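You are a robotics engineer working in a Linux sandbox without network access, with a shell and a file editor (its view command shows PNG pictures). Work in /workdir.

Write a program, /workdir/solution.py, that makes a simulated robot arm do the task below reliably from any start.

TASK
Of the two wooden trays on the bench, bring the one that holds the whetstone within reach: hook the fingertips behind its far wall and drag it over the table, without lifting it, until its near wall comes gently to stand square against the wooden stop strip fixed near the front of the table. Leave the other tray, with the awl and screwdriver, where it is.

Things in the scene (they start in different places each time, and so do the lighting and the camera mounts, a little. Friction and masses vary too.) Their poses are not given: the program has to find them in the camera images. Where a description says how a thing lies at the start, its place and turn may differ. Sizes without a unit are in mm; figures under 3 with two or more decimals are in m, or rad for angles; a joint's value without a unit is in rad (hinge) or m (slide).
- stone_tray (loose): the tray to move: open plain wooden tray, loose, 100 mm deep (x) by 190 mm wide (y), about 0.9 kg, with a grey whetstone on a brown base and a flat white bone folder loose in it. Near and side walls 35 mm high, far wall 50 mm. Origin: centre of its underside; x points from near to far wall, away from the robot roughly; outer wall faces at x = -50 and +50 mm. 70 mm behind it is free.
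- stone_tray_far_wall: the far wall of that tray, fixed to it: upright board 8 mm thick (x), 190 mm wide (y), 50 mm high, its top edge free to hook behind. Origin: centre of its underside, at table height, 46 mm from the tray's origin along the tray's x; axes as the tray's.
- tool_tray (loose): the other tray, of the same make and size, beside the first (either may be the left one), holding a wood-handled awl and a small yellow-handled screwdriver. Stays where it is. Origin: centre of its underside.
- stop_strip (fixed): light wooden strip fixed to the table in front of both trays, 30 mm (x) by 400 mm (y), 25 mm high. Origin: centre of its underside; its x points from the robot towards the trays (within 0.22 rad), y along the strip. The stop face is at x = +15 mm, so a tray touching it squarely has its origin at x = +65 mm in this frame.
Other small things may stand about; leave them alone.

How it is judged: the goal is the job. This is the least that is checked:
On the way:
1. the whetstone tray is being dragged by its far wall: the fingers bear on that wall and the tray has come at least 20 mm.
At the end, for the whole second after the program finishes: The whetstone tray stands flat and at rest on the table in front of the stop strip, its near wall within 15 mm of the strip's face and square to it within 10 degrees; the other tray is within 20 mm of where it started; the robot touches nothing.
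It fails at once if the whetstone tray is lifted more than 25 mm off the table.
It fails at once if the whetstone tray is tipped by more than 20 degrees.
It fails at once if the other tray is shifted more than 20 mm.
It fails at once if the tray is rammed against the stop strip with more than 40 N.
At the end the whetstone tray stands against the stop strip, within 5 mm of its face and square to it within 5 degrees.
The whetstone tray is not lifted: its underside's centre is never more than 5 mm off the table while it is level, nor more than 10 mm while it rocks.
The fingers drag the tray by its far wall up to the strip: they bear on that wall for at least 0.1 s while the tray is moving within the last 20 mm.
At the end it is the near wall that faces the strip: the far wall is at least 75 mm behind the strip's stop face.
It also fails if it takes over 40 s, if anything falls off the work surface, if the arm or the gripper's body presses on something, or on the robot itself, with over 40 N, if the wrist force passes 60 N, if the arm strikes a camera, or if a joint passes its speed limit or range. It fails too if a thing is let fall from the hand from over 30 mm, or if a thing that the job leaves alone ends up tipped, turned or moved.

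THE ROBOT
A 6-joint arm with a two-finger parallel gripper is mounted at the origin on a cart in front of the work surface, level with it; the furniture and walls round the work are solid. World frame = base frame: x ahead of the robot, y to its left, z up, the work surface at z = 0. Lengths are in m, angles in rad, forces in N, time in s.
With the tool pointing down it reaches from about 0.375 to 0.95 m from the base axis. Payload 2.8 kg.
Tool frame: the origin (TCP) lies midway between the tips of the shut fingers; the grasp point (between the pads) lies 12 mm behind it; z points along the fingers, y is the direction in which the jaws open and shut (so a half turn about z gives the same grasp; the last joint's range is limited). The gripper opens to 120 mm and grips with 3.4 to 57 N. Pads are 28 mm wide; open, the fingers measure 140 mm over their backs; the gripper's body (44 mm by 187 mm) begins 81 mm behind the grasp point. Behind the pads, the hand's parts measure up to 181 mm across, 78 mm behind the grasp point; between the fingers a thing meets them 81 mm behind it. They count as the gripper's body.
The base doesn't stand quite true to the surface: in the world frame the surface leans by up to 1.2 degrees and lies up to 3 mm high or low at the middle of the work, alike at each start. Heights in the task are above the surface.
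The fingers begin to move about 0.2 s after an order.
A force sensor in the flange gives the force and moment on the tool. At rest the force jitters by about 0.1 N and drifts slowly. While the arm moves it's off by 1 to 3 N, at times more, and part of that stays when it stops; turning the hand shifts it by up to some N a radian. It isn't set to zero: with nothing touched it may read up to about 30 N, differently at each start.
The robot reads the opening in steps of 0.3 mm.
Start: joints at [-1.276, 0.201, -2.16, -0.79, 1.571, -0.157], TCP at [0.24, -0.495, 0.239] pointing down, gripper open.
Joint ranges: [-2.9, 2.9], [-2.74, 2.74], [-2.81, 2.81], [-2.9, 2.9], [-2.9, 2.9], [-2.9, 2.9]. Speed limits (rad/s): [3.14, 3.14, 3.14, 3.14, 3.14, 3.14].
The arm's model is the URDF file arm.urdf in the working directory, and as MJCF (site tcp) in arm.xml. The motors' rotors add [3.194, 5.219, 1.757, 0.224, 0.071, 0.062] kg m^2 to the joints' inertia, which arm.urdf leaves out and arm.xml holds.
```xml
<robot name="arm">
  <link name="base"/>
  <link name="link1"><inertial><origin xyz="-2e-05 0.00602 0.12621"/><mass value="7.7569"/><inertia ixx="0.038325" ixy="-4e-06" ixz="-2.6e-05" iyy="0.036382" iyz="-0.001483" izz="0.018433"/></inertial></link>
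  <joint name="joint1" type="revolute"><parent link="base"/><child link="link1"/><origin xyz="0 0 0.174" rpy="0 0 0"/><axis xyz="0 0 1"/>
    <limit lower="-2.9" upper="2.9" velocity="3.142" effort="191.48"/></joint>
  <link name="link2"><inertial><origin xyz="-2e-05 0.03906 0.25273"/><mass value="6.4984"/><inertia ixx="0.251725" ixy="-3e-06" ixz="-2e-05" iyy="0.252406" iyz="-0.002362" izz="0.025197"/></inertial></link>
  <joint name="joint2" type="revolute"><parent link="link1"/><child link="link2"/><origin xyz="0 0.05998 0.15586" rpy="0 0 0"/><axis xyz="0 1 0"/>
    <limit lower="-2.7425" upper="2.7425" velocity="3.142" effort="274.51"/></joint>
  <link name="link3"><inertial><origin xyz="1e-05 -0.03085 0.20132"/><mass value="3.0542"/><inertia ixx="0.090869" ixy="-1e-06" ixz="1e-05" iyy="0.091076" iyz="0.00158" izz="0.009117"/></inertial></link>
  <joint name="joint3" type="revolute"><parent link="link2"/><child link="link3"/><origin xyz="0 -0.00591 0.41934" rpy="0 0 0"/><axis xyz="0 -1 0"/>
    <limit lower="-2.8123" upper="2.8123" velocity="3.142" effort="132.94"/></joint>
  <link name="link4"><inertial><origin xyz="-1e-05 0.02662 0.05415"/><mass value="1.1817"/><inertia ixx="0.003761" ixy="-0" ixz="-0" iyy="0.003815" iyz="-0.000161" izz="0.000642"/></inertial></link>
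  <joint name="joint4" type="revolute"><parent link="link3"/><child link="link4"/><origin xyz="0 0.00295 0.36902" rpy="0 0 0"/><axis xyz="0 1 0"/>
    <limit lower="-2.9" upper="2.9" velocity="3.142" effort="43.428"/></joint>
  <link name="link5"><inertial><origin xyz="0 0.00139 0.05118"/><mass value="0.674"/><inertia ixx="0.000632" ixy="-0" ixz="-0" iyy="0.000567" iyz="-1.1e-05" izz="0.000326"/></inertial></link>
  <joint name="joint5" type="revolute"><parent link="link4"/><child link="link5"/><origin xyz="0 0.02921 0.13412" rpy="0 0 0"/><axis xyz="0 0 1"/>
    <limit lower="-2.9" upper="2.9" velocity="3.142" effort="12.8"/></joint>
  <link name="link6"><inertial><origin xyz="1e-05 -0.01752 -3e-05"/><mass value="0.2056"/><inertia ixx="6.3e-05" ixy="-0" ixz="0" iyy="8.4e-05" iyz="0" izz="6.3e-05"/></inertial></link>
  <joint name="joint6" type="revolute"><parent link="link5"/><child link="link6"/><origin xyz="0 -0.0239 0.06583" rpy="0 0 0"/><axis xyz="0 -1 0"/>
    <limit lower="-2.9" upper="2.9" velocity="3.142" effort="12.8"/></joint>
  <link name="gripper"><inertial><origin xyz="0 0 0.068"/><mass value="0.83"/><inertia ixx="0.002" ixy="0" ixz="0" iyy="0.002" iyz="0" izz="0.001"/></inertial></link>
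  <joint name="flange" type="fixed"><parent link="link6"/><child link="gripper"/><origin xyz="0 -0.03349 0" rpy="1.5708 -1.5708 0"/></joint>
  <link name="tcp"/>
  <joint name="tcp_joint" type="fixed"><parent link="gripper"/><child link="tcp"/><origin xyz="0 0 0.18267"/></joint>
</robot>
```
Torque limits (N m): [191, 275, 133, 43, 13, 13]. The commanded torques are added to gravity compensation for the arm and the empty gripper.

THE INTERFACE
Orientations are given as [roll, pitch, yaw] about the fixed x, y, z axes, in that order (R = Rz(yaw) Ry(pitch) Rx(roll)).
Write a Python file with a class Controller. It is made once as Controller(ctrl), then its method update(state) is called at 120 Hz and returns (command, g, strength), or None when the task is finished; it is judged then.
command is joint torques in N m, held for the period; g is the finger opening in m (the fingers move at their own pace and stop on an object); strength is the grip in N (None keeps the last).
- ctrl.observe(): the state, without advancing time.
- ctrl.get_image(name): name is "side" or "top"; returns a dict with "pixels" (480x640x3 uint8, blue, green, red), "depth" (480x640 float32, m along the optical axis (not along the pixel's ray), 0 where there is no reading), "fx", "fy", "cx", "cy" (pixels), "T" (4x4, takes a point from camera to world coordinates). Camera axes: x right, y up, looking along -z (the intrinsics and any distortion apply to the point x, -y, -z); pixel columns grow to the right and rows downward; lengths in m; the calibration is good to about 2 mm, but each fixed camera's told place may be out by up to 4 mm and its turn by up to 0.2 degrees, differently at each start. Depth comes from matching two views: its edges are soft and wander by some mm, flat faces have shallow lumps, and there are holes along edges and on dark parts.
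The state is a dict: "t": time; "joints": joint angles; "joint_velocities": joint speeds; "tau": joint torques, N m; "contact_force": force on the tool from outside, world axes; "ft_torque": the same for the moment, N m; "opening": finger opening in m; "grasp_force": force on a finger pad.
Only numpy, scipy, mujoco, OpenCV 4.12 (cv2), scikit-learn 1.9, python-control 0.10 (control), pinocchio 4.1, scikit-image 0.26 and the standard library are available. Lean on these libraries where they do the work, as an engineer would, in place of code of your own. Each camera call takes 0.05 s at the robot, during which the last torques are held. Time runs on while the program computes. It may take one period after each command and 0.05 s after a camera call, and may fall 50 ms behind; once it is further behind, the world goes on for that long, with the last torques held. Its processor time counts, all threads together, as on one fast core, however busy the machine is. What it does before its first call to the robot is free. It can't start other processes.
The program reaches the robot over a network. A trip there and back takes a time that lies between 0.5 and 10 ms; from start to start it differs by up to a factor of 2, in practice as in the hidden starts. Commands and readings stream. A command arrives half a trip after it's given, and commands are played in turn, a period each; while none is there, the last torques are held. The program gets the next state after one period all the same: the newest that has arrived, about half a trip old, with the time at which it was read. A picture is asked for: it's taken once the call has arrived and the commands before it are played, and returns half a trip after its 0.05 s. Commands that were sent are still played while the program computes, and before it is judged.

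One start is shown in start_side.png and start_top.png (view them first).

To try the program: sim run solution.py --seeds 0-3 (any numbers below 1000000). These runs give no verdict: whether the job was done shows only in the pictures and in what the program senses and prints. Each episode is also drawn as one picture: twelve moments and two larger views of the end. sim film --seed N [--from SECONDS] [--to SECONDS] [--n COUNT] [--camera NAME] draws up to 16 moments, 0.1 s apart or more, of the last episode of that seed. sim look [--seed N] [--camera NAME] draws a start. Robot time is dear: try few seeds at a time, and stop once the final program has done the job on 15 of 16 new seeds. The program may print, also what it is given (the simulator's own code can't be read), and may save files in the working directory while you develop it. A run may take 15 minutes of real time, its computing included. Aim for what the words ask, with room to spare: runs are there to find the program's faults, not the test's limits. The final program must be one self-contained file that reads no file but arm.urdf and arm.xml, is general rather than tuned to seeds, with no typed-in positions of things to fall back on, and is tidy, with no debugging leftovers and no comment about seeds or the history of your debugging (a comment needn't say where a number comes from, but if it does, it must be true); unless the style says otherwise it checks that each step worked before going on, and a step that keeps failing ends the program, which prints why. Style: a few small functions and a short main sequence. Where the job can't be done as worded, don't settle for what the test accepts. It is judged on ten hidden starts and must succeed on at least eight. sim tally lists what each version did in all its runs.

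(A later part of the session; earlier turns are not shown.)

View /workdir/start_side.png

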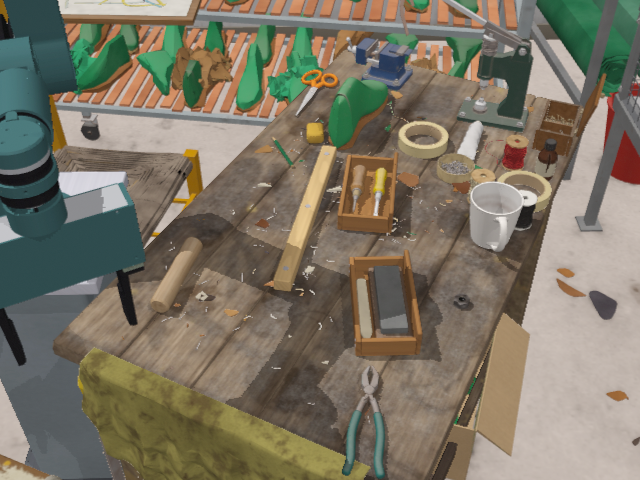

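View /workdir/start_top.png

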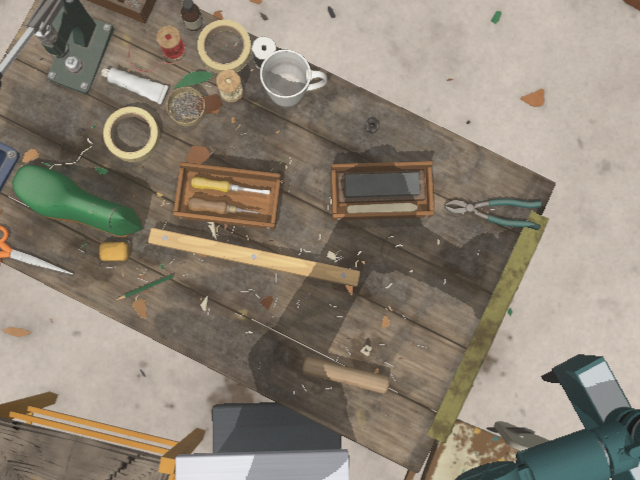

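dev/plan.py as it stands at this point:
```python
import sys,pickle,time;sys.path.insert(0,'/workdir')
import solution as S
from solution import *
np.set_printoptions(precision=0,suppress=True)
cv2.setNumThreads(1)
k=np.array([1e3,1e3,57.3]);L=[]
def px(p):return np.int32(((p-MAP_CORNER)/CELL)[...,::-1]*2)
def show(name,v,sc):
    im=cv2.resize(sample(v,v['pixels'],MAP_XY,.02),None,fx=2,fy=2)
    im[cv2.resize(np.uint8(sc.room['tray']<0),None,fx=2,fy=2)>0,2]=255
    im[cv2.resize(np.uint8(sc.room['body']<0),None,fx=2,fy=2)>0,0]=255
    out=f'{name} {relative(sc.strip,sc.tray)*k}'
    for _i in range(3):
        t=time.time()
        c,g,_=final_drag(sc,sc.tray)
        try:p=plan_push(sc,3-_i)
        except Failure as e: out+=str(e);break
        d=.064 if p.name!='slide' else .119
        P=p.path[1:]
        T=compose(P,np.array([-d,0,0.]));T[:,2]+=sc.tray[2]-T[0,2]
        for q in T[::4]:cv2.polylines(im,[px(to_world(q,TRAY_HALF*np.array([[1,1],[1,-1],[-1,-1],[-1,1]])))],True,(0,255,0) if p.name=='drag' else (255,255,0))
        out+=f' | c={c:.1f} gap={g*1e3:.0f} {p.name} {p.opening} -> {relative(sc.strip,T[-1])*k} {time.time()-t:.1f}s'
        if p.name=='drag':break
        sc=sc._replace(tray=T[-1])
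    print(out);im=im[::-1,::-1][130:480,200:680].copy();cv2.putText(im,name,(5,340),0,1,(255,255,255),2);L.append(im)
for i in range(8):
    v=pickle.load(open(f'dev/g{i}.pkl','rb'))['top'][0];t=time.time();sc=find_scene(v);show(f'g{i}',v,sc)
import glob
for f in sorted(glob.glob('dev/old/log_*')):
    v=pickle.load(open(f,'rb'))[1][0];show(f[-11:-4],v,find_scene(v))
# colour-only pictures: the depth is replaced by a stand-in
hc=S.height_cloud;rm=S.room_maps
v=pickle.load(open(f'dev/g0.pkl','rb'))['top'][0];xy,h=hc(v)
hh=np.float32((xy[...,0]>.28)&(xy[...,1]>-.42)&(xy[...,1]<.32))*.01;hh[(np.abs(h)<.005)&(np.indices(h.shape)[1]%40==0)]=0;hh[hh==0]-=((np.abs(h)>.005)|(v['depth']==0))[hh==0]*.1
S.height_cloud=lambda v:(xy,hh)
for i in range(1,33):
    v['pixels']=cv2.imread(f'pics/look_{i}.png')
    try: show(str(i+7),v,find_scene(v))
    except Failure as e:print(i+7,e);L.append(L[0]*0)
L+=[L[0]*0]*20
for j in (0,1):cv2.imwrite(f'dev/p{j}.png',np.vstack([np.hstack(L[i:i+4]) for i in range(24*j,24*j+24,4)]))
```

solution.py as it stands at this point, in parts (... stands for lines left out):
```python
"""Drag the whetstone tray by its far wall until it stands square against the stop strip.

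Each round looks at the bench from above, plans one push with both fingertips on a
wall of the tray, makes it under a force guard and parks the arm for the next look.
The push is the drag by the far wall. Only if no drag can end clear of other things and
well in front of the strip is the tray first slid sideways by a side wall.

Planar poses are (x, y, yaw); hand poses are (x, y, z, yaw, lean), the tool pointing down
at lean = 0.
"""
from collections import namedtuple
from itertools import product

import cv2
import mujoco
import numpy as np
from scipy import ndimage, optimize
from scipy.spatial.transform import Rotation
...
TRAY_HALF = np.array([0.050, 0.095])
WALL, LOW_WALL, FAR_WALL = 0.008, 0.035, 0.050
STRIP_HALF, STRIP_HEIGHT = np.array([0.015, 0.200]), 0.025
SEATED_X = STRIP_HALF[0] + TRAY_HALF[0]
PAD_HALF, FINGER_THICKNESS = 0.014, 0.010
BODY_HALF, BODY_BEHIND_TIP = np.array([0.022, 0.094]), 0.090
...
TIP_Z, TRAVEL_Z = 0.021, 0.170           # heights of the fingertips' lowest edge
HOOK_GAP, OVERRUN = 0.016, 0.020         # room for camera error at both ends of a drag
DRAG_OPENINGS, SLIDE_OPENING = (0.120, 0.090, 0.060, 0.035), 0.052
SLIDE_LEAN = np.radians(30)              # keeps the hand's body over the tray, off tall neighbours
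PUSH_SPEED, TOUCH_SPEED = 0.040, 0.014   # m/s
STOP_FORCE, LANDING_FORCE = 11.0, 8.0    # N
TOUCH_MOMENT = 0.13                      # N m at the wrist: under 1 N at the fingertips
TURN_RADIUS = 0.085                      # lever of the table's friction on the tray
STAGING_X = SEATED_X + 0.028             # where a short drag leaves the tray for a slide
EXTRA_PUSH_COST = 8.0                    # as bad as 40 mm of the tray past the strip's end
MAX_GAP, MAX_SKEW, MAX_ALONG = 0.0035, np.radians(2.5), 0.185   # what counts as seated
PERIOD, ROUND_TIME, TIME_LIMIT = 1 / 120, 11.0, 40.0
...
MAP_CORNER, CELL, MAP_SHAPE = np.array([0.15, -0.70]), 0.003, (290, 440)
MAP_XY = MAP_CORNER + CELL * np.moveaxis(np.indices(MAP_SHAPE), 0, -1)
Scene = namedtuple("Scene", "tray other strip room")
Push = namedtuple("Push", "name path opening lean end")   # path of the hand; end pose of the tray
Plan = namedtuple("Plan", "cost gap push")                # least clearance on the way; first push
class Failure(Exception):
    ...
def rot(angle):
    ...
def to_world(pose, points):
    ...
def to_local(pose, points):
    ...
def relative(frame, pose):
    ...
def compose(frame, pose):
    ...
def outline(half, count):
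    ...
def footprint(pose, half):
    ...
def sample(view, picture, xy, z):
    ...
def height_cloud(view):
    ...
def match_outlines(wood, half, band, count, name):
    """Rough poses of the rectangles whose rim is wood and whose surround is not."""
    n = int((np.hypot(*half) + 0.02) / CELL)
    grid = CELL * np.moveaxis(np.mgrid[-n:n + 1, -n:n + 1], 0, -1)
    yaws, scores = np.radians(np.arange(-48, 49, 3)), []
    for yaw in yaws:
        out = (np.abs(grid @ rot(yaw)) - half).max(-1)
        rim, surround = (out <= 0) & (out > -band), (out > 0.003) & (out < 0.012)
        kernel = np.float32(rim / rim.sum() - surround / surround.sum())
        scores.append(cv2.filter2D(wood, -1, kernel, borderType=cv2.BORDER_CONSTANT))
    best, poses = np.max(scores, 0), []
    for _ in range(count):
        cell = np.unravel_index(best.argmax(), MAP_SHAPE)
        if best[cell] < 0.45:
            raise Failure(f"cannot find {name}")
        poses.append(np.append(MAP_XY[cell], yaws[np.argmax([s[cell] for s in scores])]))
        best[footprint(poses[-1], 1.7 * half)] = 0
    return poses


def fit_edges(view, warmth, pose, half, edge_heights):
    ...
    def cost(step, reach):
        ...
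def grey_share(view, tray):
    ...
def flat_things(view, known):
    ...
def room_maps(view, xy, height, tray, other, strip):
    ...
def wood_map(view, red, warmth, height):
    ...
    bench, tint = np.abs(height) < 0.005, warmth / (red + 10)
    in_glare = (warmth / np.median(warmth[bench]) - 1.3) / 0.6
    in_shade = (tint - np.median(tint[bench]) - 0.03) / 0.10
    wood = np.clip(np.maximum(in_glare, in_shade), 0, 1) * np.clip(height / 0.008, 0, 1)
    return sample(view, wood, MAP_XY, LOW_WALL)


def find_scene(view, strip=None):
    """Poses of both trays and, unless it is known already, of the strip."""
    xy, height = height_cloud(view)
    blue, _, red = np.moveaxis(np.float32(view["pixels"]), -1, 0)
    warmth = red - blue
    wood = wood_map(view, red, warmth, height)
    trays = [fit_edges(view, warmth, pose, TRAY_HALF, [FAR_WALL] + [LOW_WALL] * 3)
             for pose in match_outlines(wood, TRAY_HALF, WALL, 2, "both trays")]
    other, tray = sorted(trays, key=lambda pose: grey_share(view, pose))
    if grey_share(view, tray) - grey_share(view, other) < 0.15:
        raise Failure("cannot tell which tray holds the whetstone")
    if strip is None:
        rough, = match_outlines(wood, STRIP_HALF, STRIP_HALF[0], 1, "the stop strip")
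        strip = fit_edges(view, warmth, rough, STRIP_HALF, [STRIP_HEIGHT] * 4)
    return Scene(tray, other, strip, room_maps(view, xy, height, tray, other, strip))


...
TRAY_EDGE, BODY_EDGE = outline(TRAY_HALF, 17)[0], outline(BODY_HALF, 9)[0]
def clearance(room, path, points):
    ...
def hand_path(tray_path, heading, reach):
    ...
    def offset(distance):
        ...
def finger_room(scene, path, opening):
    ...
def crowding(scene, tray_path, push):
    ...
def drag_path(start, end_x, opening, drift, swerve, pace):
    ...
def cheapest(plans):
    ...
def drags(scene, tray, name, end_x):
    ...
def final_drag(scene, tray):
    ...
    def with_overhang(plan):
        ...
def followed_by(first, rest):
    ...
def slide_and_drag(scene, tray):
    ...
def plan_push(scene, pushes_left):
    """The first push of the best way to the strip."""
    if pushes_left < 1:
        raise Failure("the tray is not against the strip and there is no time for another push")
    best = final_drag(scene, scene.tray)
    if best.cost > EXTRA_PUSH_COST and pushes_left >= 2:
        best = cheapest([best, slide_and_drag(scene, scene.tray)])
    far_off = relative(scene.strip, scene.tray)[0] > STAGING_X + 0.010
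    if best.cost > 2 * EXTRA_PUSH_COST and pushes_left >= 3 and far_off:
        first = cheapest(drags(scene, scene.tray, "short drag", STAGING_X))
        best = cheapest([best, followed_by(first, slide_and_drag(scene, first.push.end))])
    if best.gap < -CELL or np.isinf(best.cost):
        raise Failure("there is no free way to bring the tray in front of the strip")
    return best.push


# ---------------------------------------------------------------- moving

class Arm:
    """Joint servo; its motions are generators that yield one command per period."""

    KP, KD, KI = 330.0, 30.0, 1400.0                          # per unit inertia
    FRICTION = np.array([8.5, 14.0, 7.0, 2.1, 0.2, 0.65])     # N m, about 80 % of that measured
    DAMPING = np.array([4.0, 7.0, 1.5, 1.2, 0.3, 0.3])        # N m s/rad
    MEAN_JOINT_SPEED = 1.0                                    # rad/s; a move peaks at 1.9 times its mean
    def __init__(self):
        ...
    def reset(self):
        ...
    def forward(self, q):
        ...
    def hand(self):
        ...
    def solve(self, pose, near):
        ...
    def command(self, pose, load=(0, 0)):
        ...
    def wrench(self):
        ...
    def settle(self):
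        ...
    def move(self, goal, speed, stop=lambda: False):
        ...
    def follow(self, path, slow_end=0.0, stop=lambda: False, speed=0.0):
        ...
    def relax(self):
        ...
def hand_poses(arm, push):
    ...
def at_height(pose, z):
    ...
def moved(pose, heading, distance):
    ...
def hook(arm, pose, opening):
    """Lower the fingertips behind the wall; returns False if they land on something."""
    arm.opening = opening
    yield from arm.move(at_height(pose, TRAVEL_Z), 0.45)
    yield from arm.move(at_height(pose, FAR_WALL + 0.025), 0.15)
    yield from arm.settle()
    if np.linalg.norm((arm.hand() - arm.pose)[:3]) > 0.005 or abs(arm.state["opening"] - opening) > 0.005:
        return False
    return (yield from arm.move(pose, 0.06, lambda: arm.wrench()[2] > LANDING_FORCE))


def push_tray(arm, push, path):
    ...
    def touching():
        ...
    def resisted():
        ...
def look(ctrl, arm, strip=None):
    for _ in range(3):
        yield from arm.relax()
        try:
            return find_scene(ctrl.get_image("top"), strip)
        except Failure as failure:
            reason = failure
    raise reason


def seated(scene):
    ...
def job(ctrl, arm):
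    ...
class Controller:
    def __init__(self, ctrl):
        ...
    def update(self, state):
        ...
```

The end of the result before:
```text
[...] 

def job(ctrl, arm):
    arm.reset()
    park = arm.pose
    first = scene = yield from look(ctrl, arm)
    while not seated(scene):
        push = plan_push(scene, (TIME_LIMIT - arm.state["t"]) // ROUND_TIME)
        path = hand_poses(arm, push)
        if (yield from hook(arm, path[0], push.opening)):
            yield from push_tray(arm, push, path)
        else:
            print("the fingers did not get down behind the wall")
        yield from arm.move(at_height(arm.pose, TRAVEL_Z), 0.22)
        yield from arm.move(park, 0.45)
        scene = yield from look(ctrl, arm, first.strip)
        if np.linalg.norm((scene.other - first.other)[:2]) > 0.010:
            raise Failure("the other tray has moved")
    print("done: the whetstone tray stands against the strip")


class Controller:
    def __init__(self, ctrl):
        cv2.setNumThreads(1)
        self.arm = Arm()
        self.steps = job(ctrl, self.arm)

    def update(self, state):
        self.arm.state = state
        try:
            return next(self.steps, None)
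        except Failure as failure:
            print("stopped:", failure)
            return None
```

```bash
cd /workdir; python3 - <<'E'
s=open('solution.py').read()
def rep(a,b):
    global s
    assert a in s,a
    s=s.replace(a,b)
blk='''    if strip is None:
        rough, = match_outlines(wood, STRIP_HALF, STRIP_HALF[0], 1, "the stop strip")
        strip = fit_edges(view, warmth, rough, STRIP_HALF, [STRIP_HEIGHT] * 4)
'''
rep(blk,'')
rep("    trays = [fit_edges",blk+"    wood[footprint(strip, STRIP_HALF)] = 0\n    trays = [fit_edges")
rep('''The push is the drag by the far wall. Only if no drag can end clear of other things and
well in front of the strip is the tray first slid sideways by a side wall.
''','''As a rule one drag by the far wall does the job. Where no drag can keep clear of other
things and end well in front of the strip, the tray is first slid sideways by a side
wall, if need be after a short drag that makes room for the slide.
''')
rep("# N m, about 80 % of that measured","# N m, dry friction fed forward")
rep("lands on something" if 0 else "returns False if they land on something.","returns False if they are out of place or land on something.")
open('solution.py','w').write(s)
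E
cat > dev/sc.py <<'E'
import sys,pickle,glob;sys.path.insert(0,'/workdir')
import numpy as np
src=open('solution.py').read().replace("        if best[cell] < 0.45:","        SC.setdefault(name,[]).append(best[cell])\n        if best[cell] < 0.45:")
G={'SC':{}};exec(src,G)
for f in glob.glob('dev/old/log_*')+glob.glob('dev/log_*'):
    I=pickle.load(open(f,'rb'))[1];s=G['find_scene'](I[0]);e=G['find_scene'](I[-1],s.strip);G['seated'](e)
for k,v in G['SC'].items():print(k,np.sort(v)[:5])
E
python3 dev/sc.py; sim run solution.py --seeds 1000-1007
```

```text
tray: gap 0.4 mm, skew 0.2 deg, 163 mm along the strip
tray: gap 0.9 mm, skew -0.1 deg, -124 mm along the strip
tray: gap 0.7 mm, skew 0.3 deg, 145 mm along the strip
tray: gap 1.1 mm, skew 0.7 deg, 147 mm along the strip
tray: gap 0.4 mm, skew -0.0 deg, -15 mm along the strip
tray: gap 0.9 mm, skew 0.1 deg, -76 mm along the strip
tray: gap 0.3 mm, skew 0.1 deg, -58 mm along the strip
tray: gap 0.2 mm, skew 0.1 deg, -98 mm along the strip
tray: gap 0.2 mm, skew 0.1 deg, 109 mm along the strip
tray: gap 0.1 mm, skew 0.3 deg, 158 mm along the strip
tray: gap 0.5 mm, skew -0.2 deg, -53 mm along the strip
the stop strip [0.84125096 0.8553628  0.859717   0.8664615  0.8690254 ]
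both trays [0.78584623 0.78946215 0.7946639  0.80687404 0.82381725]
seed 1000: ran (22.23 s, 1.7 s of it while the program computed)
  peaks (forces smoothed over 0.04 s; joint_speed as a share of its limit): {'wrist_N': 8.47, 'joint_speed': 0.58}
  printed:
    tray: gap 60.1 mm, skew 21.3 deg, -193 mm along the strip
    slide ran its full length
    tray: gap 33.3 mm, skew 21.3 deg, -122 mm along the strip
    drag stopped on force
    tray: gap 0.5 mm, skew -0.0 deg, -118 mm along the strip
    done: the whetstone tray stands against the strip
seed 1001: ran (12.18 s, 0.81 s of it while the program computed)
  peaks (forces smoothed over 0.04 s; joint_speed as a share of its limit): {'wrist_N': 11.35, 'joint_speed': 0.5}
  printed:
    tray: gap 78.8 mm, skew 2.1 deg, -137 mm along the strip
    drag stopped on force
    tray: gap 0.6 mm, skew -0.2 deg, -111 mm along the strip
    done: the whetstone tray stands against the strip
seed 1002: ran (11.71 s, 0.8 s of it while the program computed)
  peaks (forces smoothed over 0.04 s; joint_speed as a share of its limit): {'wrist_N': 11.12, 'joint_speed': 0.55}
  printed:
    tray: gap 57.5 mm, skew -2.2 deg, -103 mm along the strip
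    drag stopped on force
    tray: gap 0.3 mm, skew -0.0 deg, -93 mm along the strip
    done: the whetstone tray stands against the strip
seed 1003: ran (25.18 s, 1.45 s of it while the program computed)
  peaks (forces smoothed over 0.04 s; joint_speed as a share of its limit): {'wrist_N': 10.75, 'joint_speed': 0.56}
  printed:
    tray: gap 43.8 mm, skew 13.1 deg, 313 mm along the strip
    slide ran its full length
    tray: gap 67.3 mm, skew 13.2 deg, 214 mm along the strip
    drag stopped on force
    tray: gap 0.3 mm, skew 0.2 deg, 183 mm along the strip
    done: the whetstone tray stands against the strip
seed 1004: ran (14.04 s, 0.84 s of it while the program computed)
  peaks (forces smoothed over 0.04 s; joint_speed as a share of its limit): {'wrist_N': 10.19, 'joint_speed': 0.6}
  printed:
    tray: gap 127.3 mm, skew 9.8 deg, 89 mm along the strip
    drag stopped on force
    tray: gap 0.6 mm, skew -0.1 deg, 79 mm along the strip
    done: the whetstone tray stands against the strip
seed 1005: ran (12.57 s, 0.82 s of it while the program computed)
  peaks (forces smoothed over 0.04 s; joint_speed as a share of its limit): {'wrist_N': 11.0, 'joint_speed': 0.53}
  printed:
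    tray: gap 117.5 mm, skew -4.6 deg, -125 mm along the strip
    drag stopped on force
    tray: gap 0.5 mm, skew -0.0 deg, -100 mm along the strip
    done: the whetstone tray stands against the strip
seed 1006: ran (15.71 s, 0.78 s of it while the program computed)
  peaks (forces smoothed over 0.04 s; joint_speed as a share of its limit): {'wrist_N': 11.12, 'joint_speed': 0.54}
  printed:
    tray: gap 222.7 mm, skew 11.7 deg, -46 mm along the strip
    drag stopped on force
    tray: gap 0.8 mm, skew 0.1 deg, -70 mm along the strip
    done: the whetstone tray stands against the strip
seed 1007: ran (13.77 s, 0.74 s of it while the program computed)
  peaks (forces smoothed over 0.04 s; joint_speed as a share of its limit): {'wrist_N': 12.36, 'joint_speed': 0.55}
  printed:
    tray: gap 143.3 mm, skew 18.2 deg, -98 mm along the strip
    drag stopped on force
    tray: gap -0.3 mm, skew -0.1 deg, -113 mm along the strip
    done: the whetstone tray stands against the strip
seed 1000 drawn, picture: /workdir/pics/film_32_1000.png
seed 1001 drawn, picture: /workdir/pics/film_32_1001.png
seed 1002 drawn, picture: /workdir/pics/film_32_1002.png
seed 1003 drawn, picture: /workdir/pics/film_32_1003.png
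seed 1004 drawn, picture: /workdir/pics/film_32_1004.png
seed 1005 drawn, picture: /workdir/pics/film_32_1005.png
seed 1006 drawn, picture: /workdir/pics/film_32_1006.png
seed 1007 drawn, picture: /workdir/pics/film_32_1007.png
8 run
```

```bash
cd /workdir; cat > dev/ba.py <<'E'
import sys,glob,subprocess,cv2,numpy as np
R=[]
for s in range(int(sys.argv[1]),int(sys.argv[2])+1):
    p=subprocess.run(f'sim look --seed {s} --camera top',shell=True,capture_output=True,text=True).stdout.split()[-1]
    a=cv2.resize(cv2.imread(p,0),(600,450),interpolation=cv2.INTER_AREA).astype('f4');b=cv2.imread(sorted(glob.glob(f'pics/film_*_{s}.png'))[-1],0)[675:,:600].astype('f4')
    try:
        _,H=cv2.findTransformECC(a,b,np.eye(3,dtype='f4'),cv2.MOTION_HOMOGRAPHY,(3,100,1e-6),None,5);b=cv2.warpPerspective(b,H,(600,450),flags=cv2.INTER_LINEAR|cv2.WARP_INVERSE_MAP)
    except cv2.error: pass
    from skimage.exposure import match_histograms
    b=match_histograms(b,a)
    im=np.dstack([a,a,b]).clip(0,255).astype('u1')[10:400].copy();cv2.putText(im,str(s),(5,380),0,.7,(255,255,255),2);R.append(im)
R+=[R[0]*0]*(-len(R)%3)
cv2.imwrite('dev/z.png',np.vstack([np.hstack(R[i:i+3]) for i in range(0,len(R),3)]))
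E
python3 dev/ba.py 1000 1007
```

View /workdir/dev/z.png

View /workdir/pics/film_32_1003.png

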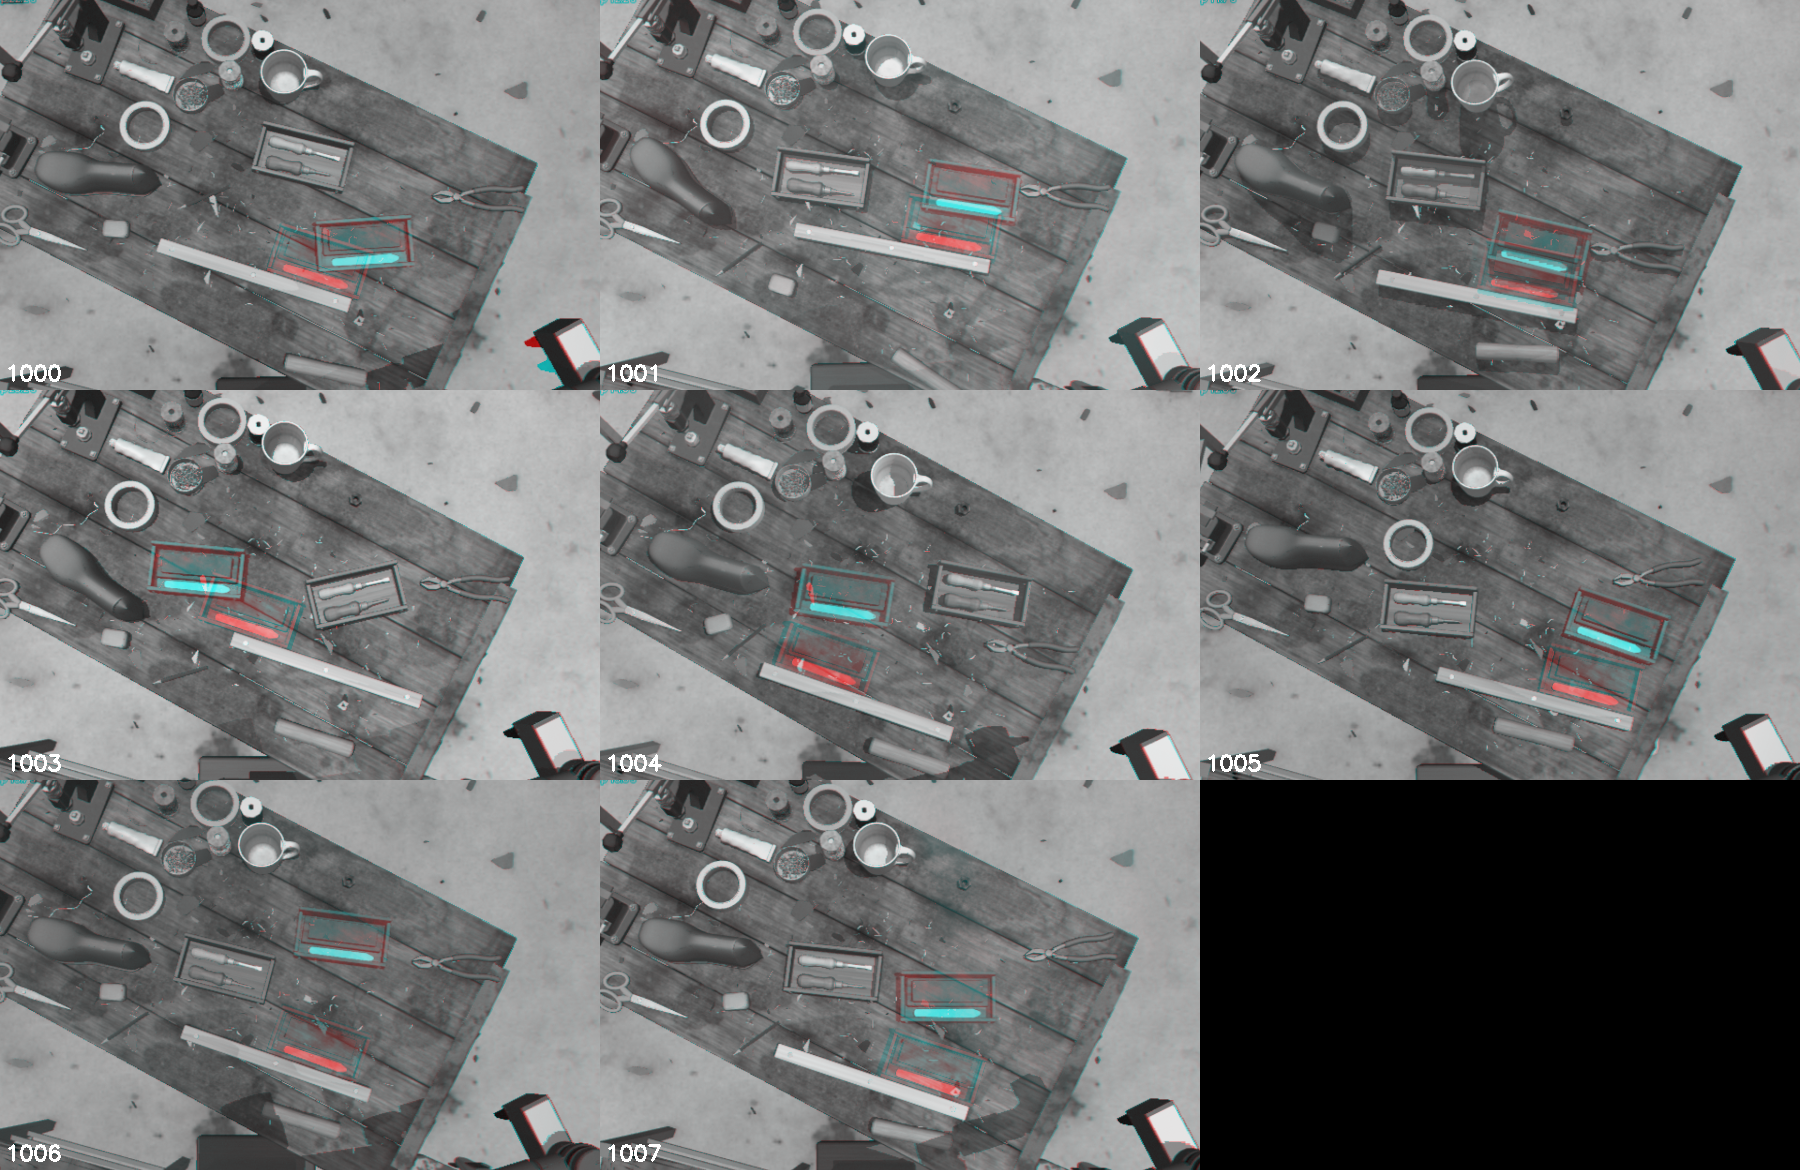

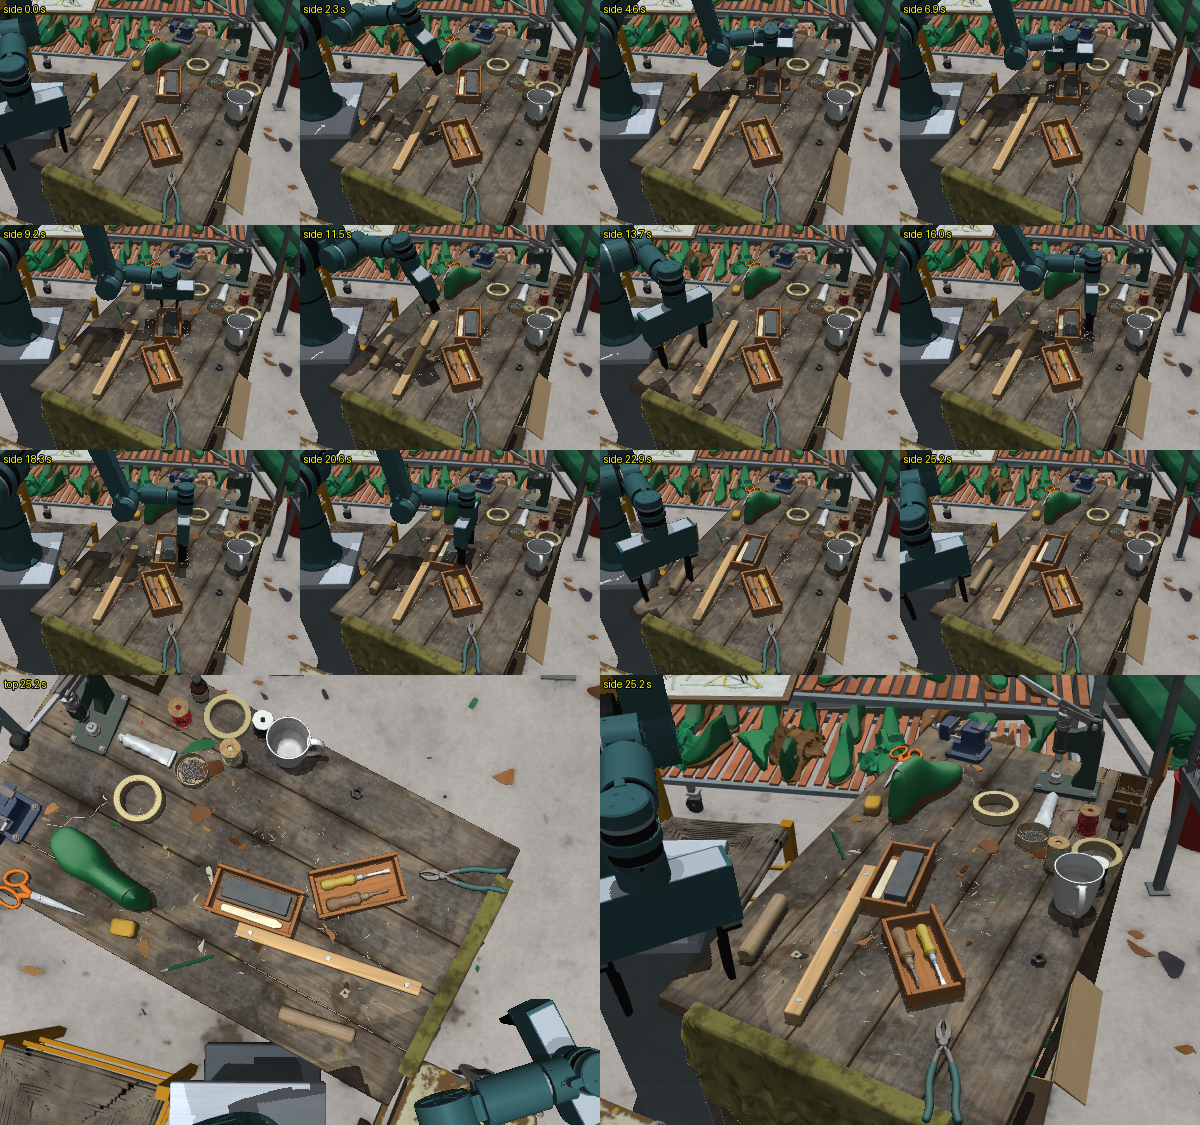

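```bash
cd /workdir; sim run solution.py --seeds 1008-1015 | grep -v drawn; python3 dev/ba.py 1008 1015; sim tally
```

View /workdir/dev/z.png

```text
seed 1008: ran (33.77 s, 2.24 s of it while the program computed)
  peaks (forces smoothed over 0.04 s; joint_speed as a share of its limit): {'wrist_N': 11.1, 'joint_speed': 0.55}
  printed:
    tray: gap 139.9 mm, skew 9.3 deg, 205 mm along the strip
    short drag ran its full length
    tray: gap 28.4 mm, skew 0.0 deg, 195 mm along the strip
    slide ran its full length
    tray: gap 29.1 mm, skew 0.3 deg, 121 mm along the strip
    drag stopped on force
    tray: gap 0.2 mm, skew 0.2 deg, 120 mm along the strip
    done: the whetstone tray stands against the strip
seed 1009: ran (25.82 s, 1.47 s of it while the program computed)
  peaks (forces smoothed over 0.04 s; joint_speed as a share of its limit): {'wrist_N': 10.53, 'joint_speed': 0.56}
  printed:
    tray: gap -3.9 mm, skew 13.3 deg, 336 mm along the strip
    slide ran its full length
    tray: gap 33.8 mm, skew 13.5 deg, 176 mm along the strip
    drag stopped on force
    tray: gap 0.5 mm, skew 0.2 deg, 155 mm along the strip
    done: the whetstone tray stands against the strip
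seed 1010: ran (13.63 s, 0.87 s of it while the program computed)
  peaks (forces smoothed over 0.04 s; joint_speed as a share of its limit): {'wrist_N': 10.74, 'joint_speed': 0.53}
  printed:
    tray: gap 136.3 mm, skew 10.2 deg, 43 mm along the strip
    drag stopped on force
    tray: gap 0.4 mm, skew -0.0 deg, 53 mm along the strip
    done: the whetstone tray stands against the strip
seed 1011: ran (34.1 s, 2.09 s of it while the program computed)
  peaks (forces smoothed over 0.04 s; joint_speed as a share of its limit): {'wrist_N': 10.83, 'joint_speed': 0.56}
  printed:
    tray: gap 114.3 mm, skew 11.1 deg, 231 mm along the strip
    short drag ran its full length
    tray: gap 27.4 mm, skew -0.2 deg, 224 mm along the strip
    slide ran its full length
    tray: gap 26.0 mm, skew -0.2 deg, 132 mm along the strip
    drag stopped on force
    tray: gap 0.7 mm, skew 0.1 deg, 128 mm along the strip
    done: the whetstone tray stands against the strip
seed 1012: ran (13.15 s, 0.84 s of it while the program computed)
  peaks (forces smoothed over 0.04 s; joint_speed as a share of its limit): {'wrist_N': 11.56, 'joint_speed': 0.55}
  printed:
    tray: gap 61.7 mm, skew 15.3 deg, 114 mm along the strip
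    drag stopped on force
    tray: gap 0.7 mm, skew -0.0 deg, 95 mm along the strip
    done: the whetstone tray stands against the strip
seed 1013: ran (21.77 s, 1.49 s of it while the program computed)
  peaks (forces smoothed over 0.04 s; joint_speed as a share of its limit): {'wrist_N': 11.13, 'joint_speed': 0.59}
  printed:
    tray: gap 63.1 mm, skew -0.3 deg, -190 mm along the strip
    slide ran its full length
    tray: gap 64.8 mm, skew -1.1 deg, -118 mm along the strip
    drag stopped on force
    tray: gap 0.5 mm, skew -0.1 deg, -106 mm along the strip
    done: the whetstone tray stands against the strip
seed 1014: ran (2.32 s, 0.69 s of it while the program computed)
  peaks (forces smoothed over 0.04 s; joint_speed as a share of its limit): {'wrist_N': 0.58, 'joint_speed': 0.01}
  printed:
    tray: gap 44.4 mm, skew 10.5 deg, 319 mm along the strip
    stopped: there is no free way to bring the tray in front of the strip
seed 1015: ran (12.43 s, 0.78 s of it while the program computed)
  peaks (forces smoothed over 0.04 s; joint_speed as a share of its limit): {'wrist_N': 9.75, 'joint_speed': 0.53}
  printed:
    tray: gap 91.9 mm, skew 24.2 deg, -32 mm along the strip
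    drag stopped on force
    tray: gap 0.6 mm, skew 0.0 deg, -70 mm along the strip
    done: the whetstone tray stands against the strip
8 run
version 1, dev/grab.py: 8 runs, on seeds 0-7; peak wrist force 1 N, highest fall 0 mm, largest shift of a thing to be left alone 0 mm
version 2, dev/logged.py: 2 runs, on seeds 0-1; peak wrist force 12 N, highest fall 0 mm, largest shift of a thing to be left alone 154 mm
version 3, dev/logged.py: 3 runs, on seeds 7,20,36; peak wrist force 12 N, highest fall 0 mm, largest shift of a thing to be left alone 149 mm
version 4, dev/logged.py: 3 runs, on seeds 19,36-37; peak wrist force 12 N, highest fall 0 mm, largest shift of a thing to be left alone 120 mm
version 5, dev/logged.py: 4 runs, on seeds 15,19-20,31; peak wrist force 11 N, highest fall 0 mm, largest shift of a thing to be left alone 225 mm
version 6, dev/logged.py: 4 runs, on seeds 8,26,29,34; peak wrist force 12 N, highest fall 0 mm, largest shift of a thing to be left alone 239 mm
version 7, solution.py as it stands: 16 runs, on seeds 1000-1015; peak wrist force 12 N, highest fall 0 mm, largest shift of a thing to be left alone 241 mm
```

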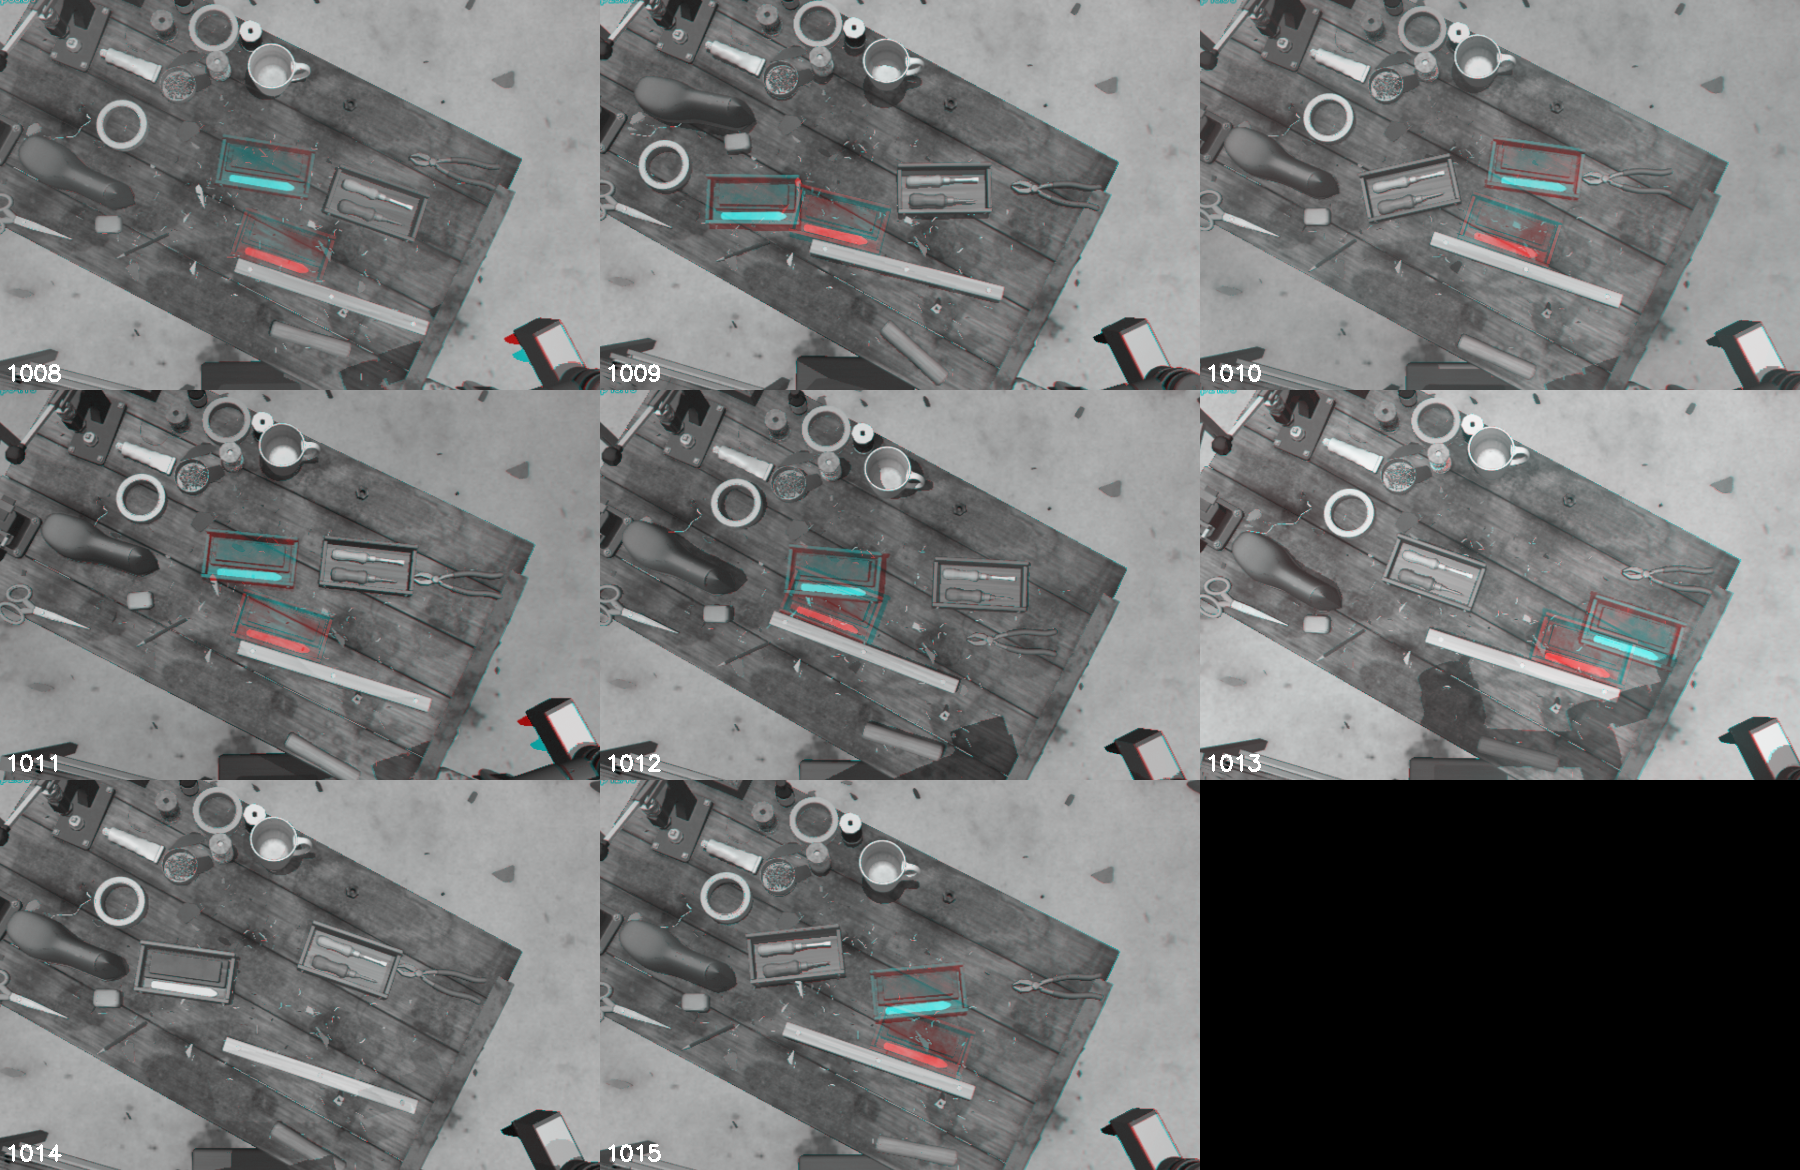

